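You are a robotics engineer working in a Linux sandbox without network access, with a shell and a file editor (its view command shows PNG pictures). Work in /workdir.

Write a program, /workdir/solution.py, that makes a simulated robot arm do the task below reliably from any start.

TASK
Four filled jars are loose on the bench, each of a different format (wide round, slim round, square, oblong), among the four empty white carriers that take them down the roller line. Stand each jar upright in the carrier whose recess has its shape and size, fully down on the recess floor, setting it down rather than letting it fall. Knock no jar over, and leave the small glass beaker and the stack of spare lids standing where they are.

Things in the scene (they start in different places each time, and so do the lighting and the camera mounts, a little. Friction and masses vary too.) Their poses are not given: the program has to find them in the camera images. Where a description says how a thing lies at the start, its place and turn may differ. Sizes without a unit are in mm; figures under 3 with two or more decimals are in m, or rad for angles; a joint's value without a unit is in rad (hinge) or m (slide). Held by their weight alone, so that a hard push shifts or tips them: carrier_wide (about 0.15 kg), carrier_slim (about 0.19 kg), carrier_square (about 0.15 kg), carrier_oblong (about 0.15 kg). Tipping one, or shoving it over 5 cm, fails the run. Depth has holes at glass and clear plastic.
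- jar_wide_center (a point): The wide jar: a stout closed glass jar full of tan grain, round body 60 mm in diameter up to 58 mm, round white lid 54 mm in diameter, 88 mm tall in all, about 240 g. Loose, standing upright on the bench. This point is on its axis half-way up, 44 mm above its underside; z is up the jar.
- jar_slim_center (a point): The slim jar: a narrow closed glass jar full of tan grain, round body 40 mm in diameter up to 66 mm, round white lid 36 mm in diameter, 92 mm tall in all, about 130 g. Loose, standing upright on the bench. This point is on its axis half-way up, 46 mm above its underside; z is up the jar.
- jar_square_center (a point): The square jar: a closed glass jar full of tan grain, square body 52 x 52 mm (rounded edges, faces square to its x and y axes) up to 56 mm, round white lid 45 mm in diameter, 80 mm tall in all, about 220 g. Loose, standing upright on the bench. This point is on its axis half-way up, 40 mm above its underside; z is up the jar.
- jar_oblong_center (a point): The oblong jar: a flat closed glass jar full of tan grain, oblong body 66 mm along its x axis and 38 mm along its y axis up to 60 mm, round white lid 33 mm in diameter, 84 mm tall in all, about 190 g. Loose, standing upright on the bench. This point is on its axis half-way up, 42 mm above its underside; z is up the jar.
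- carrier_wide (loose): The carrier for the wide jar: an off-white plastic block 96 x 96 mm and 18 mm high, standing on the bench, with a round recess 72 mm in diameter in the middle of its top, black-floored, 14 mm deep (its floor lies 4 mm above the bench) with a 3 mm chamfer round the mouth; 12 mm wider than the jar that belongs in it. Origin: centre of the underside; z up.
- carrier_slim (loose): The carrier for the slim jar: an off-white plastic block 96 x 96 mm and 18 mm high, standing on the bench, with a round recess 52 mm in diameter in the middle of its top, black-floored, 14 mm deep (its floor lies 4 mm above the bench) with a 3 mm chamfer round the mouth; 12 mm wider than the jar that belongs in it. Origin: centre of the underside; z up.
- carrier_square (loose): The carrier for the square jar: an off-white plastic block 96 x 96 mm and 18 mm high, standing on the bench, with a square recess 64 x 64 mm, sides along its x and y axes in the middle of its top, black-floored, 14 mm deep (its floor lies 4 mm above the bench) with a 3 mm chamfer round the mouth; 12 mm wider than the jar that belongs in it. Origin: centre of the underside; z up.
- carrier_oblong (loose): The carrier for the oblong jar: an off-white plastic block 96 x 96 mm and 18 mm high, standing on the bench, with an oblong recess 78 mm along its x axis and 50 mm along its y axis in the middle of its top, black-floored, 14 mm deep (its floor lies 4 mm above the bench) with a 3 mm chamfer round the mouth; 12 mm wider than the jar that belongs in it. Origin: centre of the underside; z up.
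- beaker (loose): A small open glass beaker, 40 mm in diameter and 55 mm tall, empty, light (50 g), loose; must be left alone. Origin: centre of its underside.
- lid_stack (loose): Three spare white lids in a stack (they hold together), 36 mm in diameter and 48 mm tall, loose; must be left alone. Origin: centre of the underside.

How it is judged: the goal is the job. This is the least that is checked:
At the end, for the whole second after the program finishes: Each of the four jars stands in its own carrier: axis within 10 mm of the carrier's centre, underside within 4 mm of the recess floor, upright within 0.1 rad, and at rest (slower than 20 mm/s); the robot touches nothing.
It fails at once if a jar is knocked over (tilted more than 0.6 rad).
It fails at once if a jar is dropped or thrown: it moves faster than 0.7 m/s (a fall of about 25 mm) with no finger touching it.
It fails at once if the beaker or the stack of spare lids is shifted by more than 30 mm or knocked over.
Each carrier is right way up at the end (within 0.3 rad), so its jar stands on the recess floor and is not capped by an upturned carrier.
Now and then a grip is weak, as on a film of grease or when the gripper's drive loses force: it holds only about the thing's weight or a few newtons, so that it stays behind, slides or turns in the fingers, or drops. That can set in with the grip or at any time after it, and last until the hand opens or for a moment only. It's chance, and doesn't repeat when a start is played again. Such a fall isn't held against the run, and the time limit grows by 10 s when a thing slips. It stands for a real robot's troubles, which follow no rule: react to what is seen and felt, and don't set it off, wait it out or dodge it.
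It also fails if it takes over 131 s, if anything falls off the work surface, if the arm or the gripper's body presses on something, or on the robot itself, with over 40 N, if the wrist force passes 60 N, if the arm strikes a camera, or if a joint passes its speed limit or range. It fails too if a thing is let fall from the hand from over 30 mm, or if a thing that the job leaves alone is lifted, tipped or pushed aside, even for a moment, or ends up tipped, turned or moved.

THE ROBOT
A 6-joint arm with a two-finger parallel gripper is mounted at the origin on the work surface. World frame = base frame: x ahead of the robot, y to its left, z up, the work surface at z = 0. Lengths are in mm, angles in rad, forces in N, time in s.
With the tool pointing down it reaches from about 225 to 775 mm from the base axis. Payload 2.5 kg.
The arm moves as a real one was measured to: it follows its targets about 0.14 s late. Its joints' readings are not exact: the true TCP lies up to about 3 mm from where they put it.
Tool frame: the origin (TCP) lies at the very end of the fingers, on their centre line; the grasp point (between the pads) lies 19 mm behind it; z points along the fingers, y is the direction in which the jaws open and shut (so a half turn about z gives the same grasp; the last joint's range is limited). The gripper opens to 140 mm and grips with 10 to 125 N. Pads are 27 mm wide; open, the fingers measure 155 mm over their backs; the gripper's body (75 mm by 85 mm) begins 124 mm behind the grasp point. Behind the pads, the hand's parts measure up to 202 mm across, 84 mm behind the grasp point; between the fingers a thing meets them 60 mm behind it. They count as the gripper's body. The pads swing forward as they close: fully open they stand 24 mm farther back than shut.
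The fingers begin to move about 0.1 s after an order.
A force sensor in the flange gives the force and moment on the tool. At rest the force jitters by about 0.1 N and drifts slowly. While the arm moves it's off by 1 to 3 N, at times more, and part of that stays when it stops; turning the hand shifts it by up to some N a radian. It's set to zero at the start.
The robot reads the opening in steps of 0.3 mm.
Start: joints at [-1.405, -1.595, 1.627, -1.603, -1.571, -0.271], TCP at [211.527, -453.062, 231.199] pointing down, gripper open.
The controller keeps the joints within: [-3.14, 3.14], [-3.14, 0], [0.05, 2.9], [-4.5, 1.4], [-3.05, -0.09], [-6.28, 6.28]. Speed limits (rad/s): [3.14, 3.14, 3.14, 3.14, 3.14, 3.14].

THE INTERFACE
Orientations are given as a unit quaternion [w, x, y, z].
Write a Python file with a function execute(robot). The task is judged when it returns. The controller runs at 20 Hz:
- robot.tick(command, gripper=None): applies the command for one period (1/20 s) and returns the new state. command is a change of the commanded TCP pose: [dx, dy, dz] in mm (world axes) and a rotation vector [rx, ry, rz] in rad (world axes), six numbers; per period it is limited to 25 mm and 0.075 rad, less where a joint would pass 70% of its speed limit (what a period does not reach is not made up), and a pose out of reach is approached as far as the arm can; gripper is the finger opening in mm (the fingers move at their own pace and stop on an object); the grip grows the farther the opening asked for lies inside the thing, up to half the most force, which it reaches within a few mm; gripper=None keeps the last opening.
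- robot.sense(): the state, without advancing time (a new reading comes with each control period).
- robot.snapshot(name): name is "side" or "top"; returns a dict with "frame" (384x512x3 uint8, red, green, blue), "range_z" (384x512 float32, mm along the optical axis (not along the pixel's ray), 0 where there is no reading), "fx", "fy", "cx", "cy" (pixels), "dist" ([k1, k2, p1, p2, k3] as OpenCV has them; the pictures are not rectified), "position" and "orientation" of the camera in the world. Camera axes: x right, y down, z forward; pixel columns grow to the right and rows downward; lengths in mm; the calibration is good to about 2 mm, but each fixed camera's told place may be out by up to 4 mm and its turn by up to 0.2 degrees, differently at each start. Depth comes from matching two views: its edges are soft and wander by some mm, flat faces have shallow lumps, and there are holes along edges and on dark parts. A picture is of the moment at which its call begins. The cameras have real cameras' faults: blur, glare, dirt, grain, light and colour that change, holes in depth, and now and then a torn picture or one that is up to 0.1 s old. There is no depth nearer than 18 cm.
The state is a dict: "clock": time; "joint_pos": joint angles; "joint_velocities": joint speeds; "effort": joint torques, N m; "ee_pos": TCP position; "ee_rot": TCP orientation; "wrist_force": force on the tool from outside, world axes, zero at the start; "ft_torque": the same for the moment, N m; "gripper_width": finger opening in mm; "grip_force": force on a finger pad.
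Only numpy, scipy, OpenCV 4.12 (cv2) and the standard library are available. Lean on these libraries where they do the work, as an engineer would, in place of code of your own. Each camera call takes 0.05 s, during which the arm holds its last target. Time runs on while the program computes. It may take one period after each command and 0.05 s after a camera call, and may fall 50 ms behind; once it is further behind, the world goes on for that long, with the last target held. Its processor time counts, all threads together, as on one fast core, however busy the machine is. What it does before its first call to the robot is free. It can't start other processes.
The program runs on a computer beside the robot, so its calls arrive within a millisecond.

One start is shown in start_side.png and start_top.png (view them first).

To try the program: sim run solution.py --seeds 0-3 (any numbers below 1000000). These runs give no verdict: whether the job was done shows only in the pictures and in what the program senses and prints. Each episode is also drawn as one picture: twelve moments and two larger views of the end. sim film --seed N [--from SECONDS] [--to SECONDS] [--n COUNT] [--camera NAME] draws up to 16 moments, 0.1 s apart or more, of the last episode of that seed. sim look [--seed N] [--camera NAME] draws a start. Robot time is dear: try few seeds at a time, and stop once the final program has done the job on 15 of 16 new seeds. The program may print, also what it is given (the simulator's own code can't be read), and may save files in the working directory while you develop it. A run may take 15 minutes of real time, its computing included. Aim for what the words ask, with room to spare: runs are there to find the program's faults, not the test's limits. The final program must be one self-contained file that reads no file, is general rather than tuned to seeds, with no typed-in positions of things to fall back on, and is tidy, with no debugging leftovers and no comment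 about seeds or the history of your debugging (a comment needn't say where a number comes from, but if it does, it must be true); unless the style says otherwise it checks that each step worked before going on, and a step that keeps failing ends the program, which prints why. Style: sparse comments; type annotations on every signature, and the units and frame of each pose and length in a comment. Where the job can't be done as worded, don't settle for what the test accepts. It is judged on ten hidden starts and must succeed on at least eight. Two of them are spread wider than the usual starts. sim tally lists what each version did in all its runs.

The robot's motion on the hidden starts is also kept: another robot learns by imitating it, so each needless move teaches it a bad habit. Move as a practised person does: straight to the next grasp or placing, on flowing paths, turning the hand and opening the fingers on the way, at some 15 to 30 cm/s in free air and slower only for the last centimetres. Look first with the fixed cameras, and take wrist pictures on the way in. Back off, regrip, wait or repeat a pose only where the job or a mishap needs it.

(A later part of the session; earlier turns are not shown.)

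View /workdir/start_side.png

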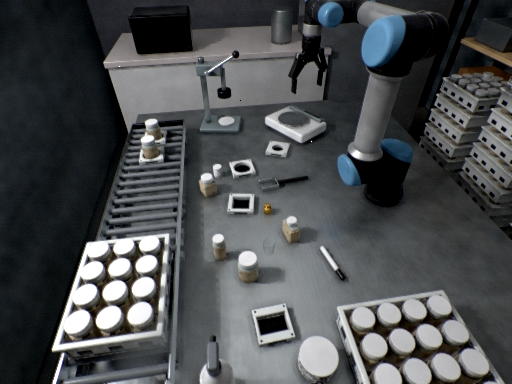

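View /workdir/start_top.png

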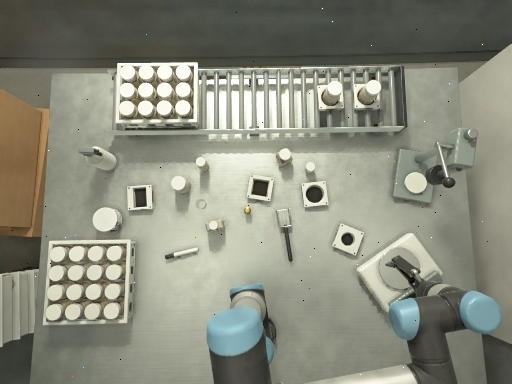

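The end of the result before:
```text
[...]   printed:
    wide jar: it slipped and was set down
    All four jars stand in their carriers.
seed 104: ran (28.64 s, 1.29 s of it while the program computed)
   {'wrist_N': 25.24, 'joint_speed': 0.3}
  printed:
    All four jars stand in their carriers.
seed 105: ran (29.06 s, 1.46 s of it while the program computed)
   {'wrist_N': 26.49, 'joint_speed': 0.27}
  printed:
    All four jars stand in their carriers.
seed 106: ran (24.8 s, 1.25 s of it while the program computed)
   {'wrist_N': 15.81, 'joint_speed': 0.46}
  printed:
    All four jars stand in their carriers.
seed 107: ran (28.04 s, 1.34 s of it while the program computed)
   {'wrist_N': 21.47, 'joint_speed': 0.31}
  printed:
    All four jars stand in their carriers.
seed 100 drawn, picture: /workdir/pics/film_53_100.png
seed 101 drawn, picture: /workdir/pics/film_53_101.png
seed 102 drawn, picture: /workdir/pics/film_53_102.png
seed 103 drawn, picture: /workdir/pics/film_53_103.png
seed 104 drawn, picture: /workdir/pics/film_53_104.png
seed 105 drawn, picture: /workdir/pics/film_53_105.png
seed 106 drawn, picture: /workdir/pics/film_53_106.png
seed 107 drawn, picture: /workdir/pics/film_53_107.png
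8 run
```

```bash
cd /workdir; sim run solution.py --seeds 108-115 | sed 's/peaks (.*limit)://' | grep -v -E "drawn|printed:"
cat > mont.py <<'E'
import cv2,glob,sys,os,numpy as np
a=int(sys.argv[1]); ims=[]
for s in range(a,a+8):
    im=cv2.imread(max(glob.glob(f'pics/film_*_{s}.png'),key=os.path.getmtime))
    r=lambda x:cv2.resize(x,(450,450),interpolation=cv2.INTER_CUBIC)
    t=np.hstack([r(im[0:225,0:300][45:215,80:230]),r(im[675:1125,600:1200][90:430,160:460])]); cv2.putText(t,str(s),(5,25),0,.8,(0,255,255),2); ims.append(t)
cv2.imwrite(f'pics/m{a}.png',np.vstack([np.hstack(ims[i:i+2]) for i in range(0,8,2)]))
E
python3 mont.py 100; python3 mont.py 108
```

View /workdir/pics/m100.png

View /workdir/pics/m108.png

```text
seed 108: ran (28.62 s, 1.37 s of it while the program computed)
   {'wrist_N': 25.12, 'joint_speed': 0.33}
    All four jars stand in their carriers.
seed 109: ran (27.88 s, 1.33 s of it while the program computed)
   {'wrist_N': 18.24, 'joint_speed': 0.46}
    square jar: it slipped and was set down
    All four jars stand in their carriers.
seed 110: ran (26.59 s, 1.44 s of it while the program computed)
   {'wrist_N': 27.94, 'joint_speed': 0.49}
    All four jars stand in their carriers.
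seed 111: ran (32.57 s, 1.48 s of it while the program computed)
   {'wrist_N': 17.52, 'joint_speed': 0.46}
    square jar: it slipped and was set down
    All four jars stand in their carriers.
seed 112: ran (30.88 s, 1.48 s of it while the program computed)
   {'wrist_N': 22.45, 'joint_speed': 0.27}
    All four jars stand in their carriers.
seed 113: ran (26.07 s, 1.27 s of it while the program computed)
   {'wrist_N': 20.55, 'joint_speed': 0.41}
    All four jars stand in their carriers.
seed 114: ran (29.27 s, 1.38 s of it while the program computed)
   {'wrist_N': 21.08, 'joint_speed': 0.42}
    All four jars stand in their carriers.
seed 115: ran (32.47 s, 1.47 s of it while the program computed)
   {'wrist_N': 24.84, 'joint_speed': 0.43}
    wide jar: it slipped and was set down
    wide jar: it slipped and was set down
    All four jars stand in their carriers.
8 run
```

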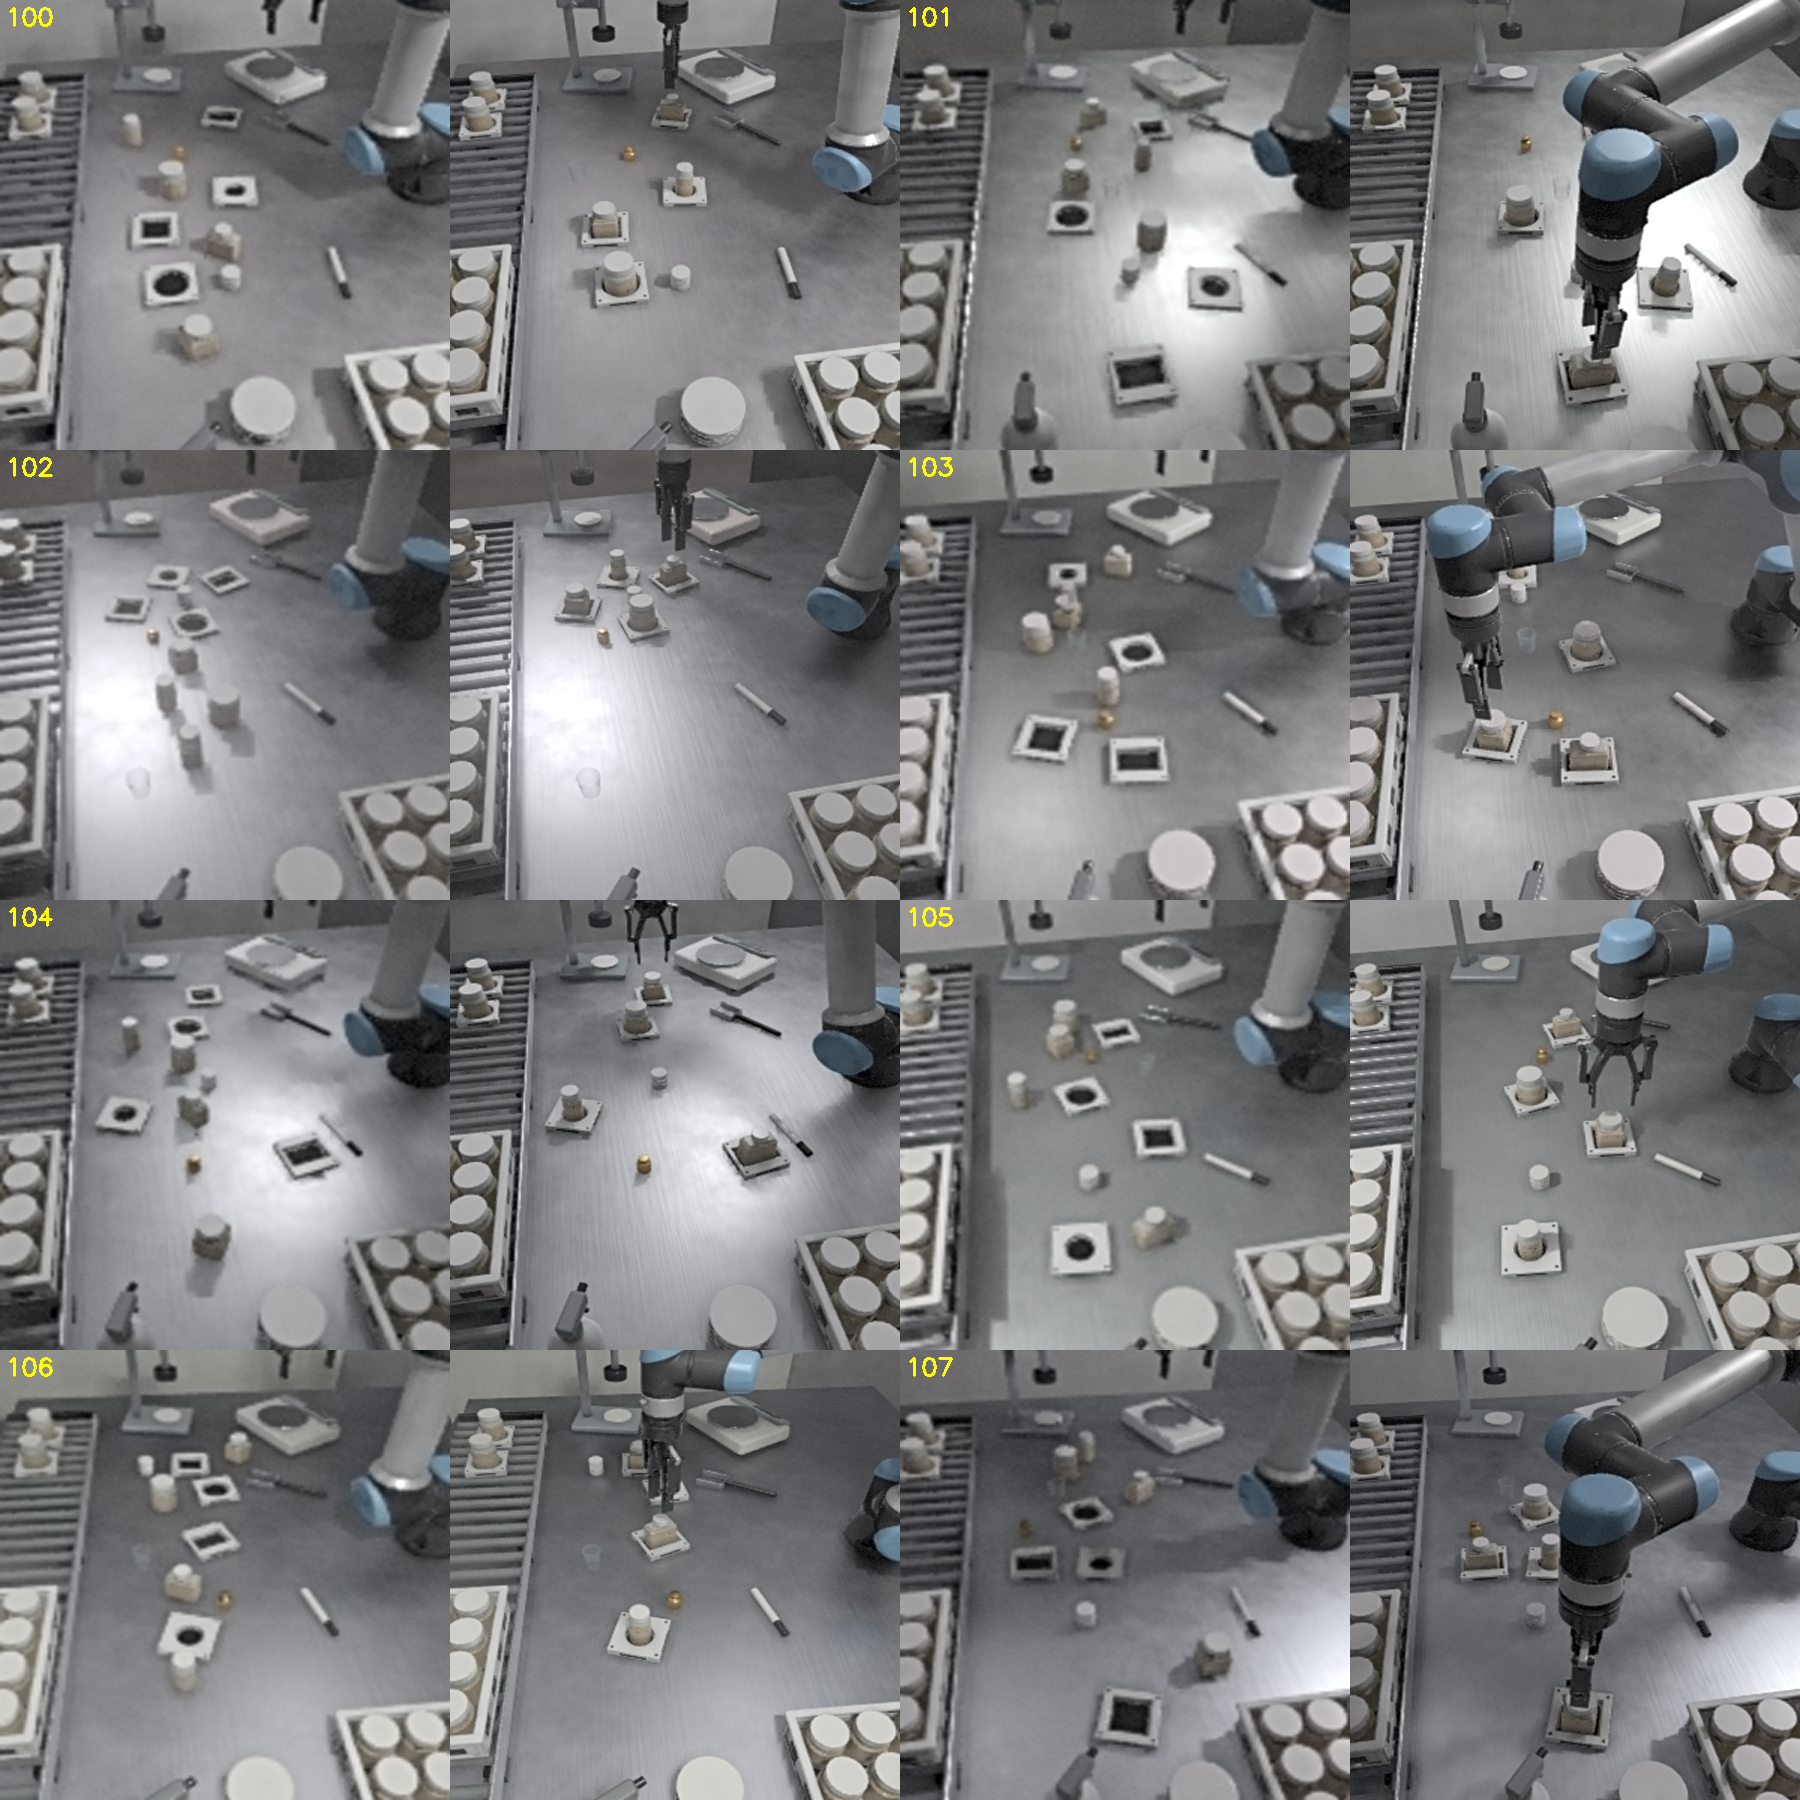

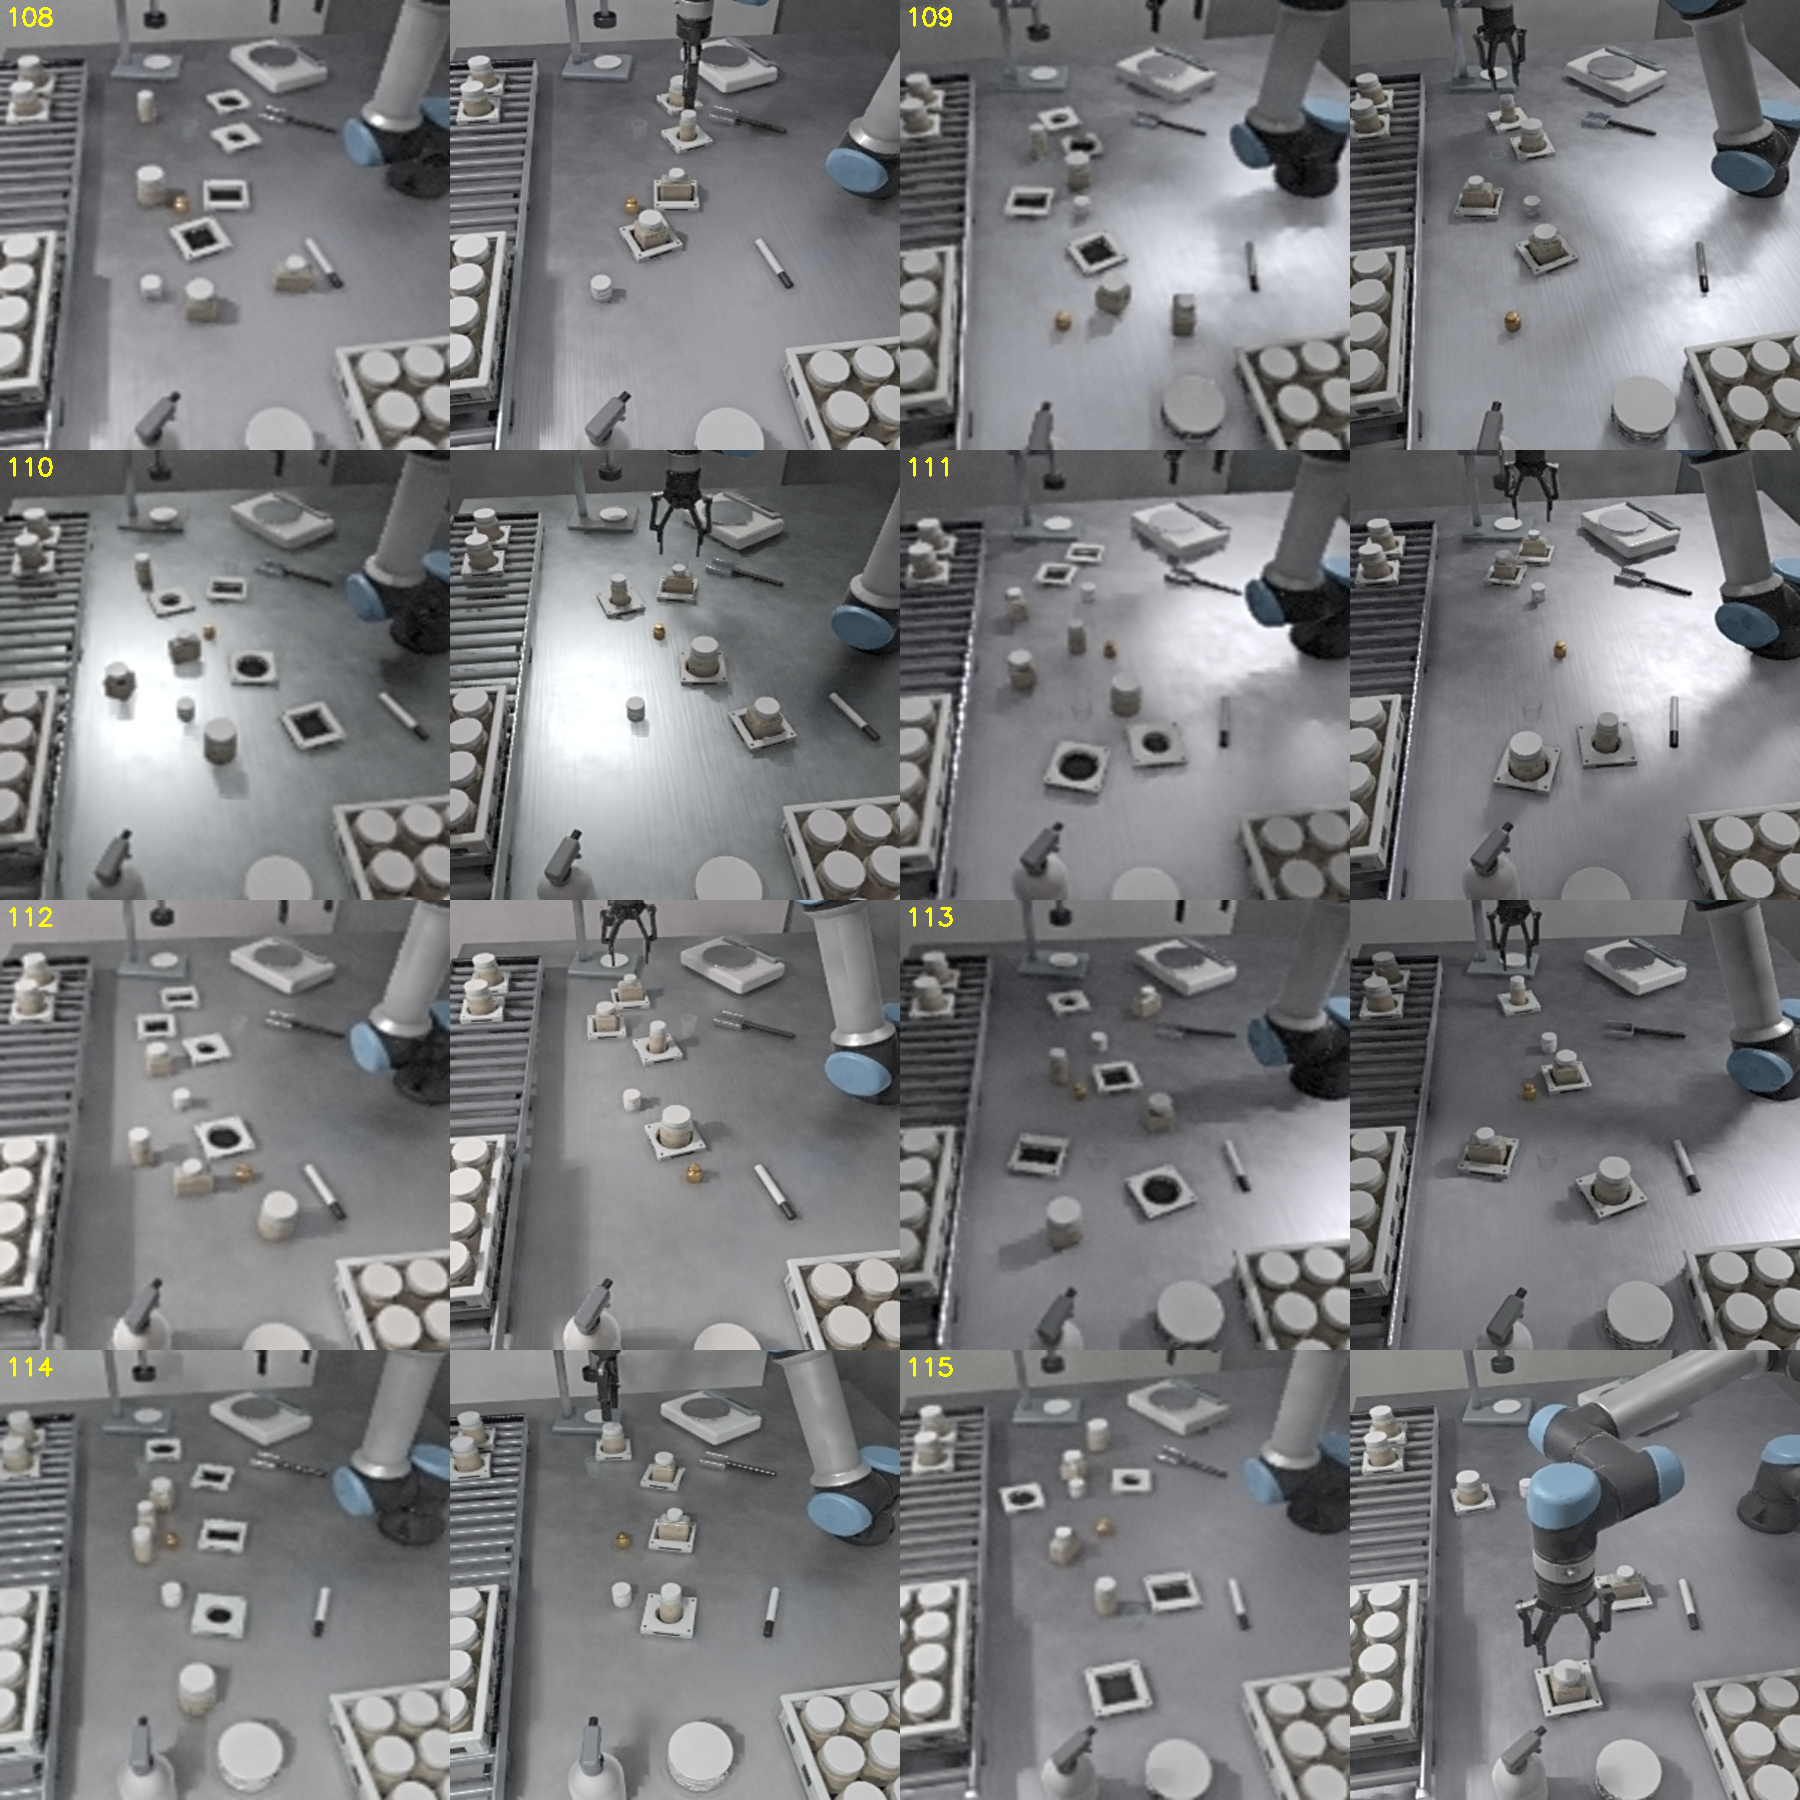

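```bash
cd /workdir; python3 - <<'E'
import cv2,glob,numpy as np
t=[cv2.resize(cv2.imread(glob.glob(f'pics/film_*_{s}.png')[0])[675:1125,0:600][110:310,130:480],None,fx=2.4,fy=2.4,interpolation=cv2.INTER_CUBIC) for s in(101,103,106,115)]
cv2.imwrite('pics/tops.png',np.vstack([np.hstack(t[:2]),np.hstack(t[2:])]))
E
sim tally | tail -15; mkdir -p dev; mv data *.sh $(ls *.py | grep -v '^solution.py$') dev/; rm -rf __pycache__; grep -n -i -E "seed|debug|open\(.*[\"']|lambda" solution.py; ls
```

View /workdir/pics/tops.png

```text
version 1, cap.py: 16 runs, on seeds 0-15; peak wrist force 0 N, highest fall 0 mm, largest shift of a thing to be left alone 0 mm
version 2, dev.py: 4 runs, on seeds 0,2-4; peak wrist force 57 N, highest fall 0 mm, largest shift of a thing to be left alone 0 mm
version 3, dev.py: 1 runs, on seeds 5; peak wrist force 58 N, highest fall 0 mm, largest shift of a thing to be left alone 0 mm
version 4, dev.py: 4 runs, on seeds 0-3; peak wrist force 17 N, highest fall 14 mm, largest shift of a thing to be left alone 0 mm
version 5, dev.py: 8 runs, on seeds 4-11; peak wrist force 32 N, highest fall 0 mm, largest shift of a thing to be left alone 0 mm
version 6, dev.py: 4 runs, on seeds 12-15; peak wrist force 64 N, highest fall 30 mm, largest shift of a thing to be left alone 0 mm
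version 7, dev.py: 6 runs, on seeds 13-18; peak wrist force 38 N, highest fall 25 mm, largest shift of a thing to be left alone 0 mm
version 8, dev.py: 2 runs, on seeds 19-20; peak wrist force 37 N, highest fall 0 mm, largest shift of a thing to be left alone 0 mm
version 9, solution.py as it stands: 16 runs, on seeds 100-115; peak wrist force 32 N, highest fall 0 mm, largest shift of a thing to be left alone 0 mm
dev
pics
solution.py
start_side.png
start_top.png
```

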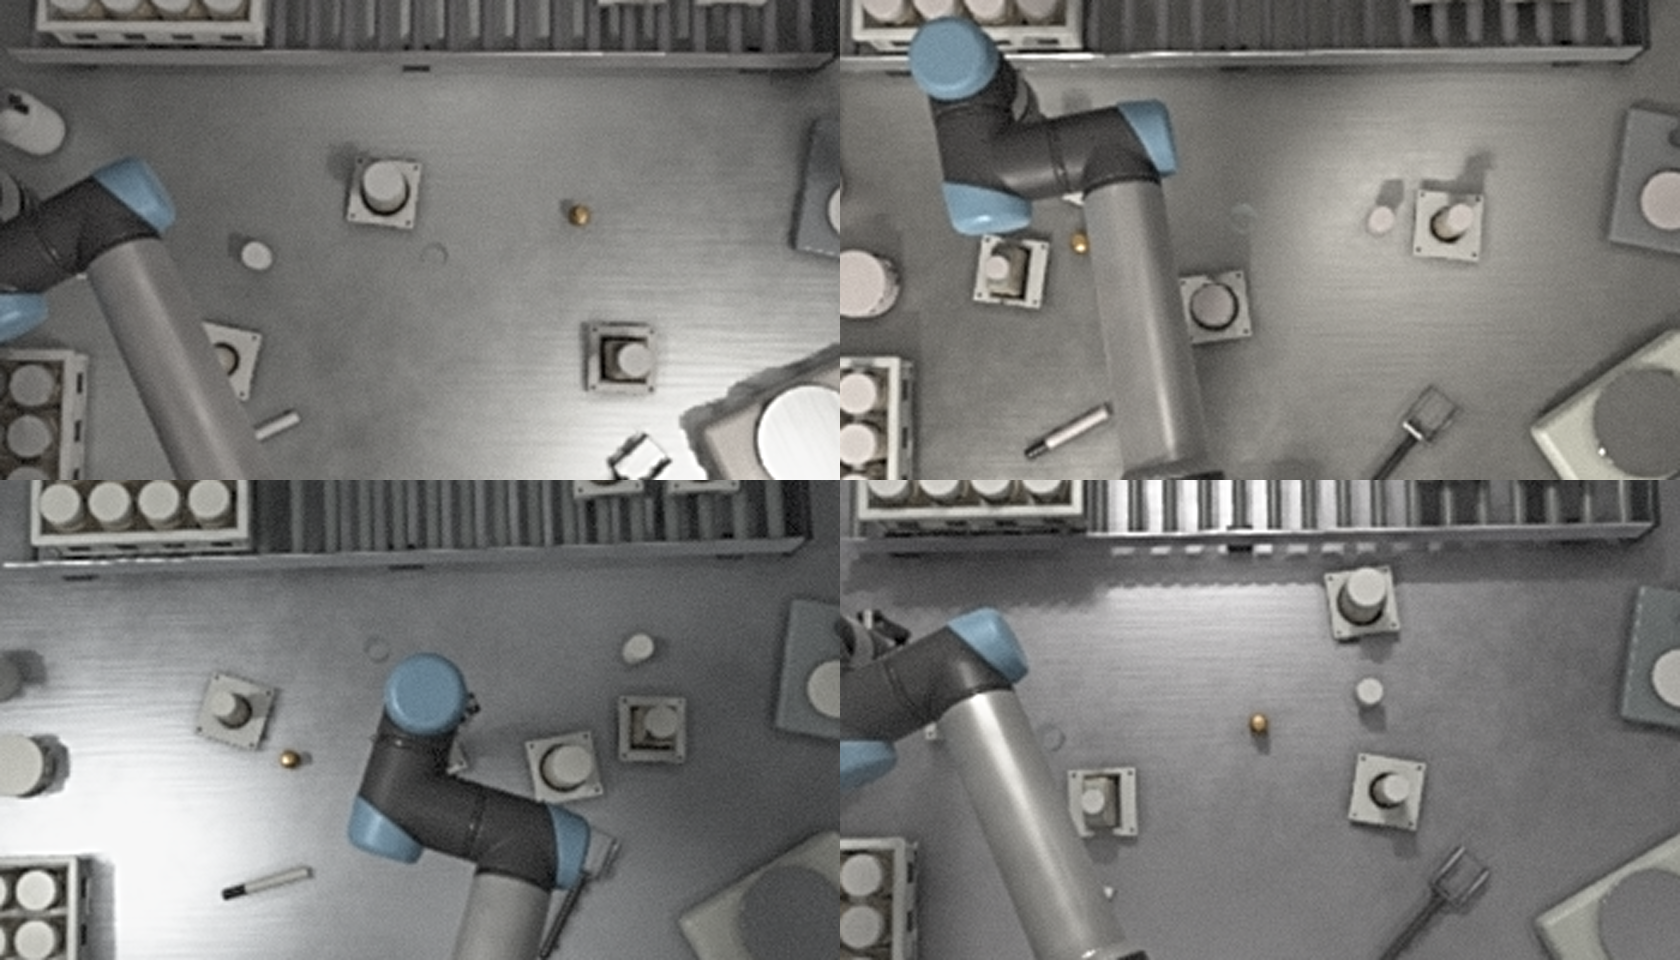

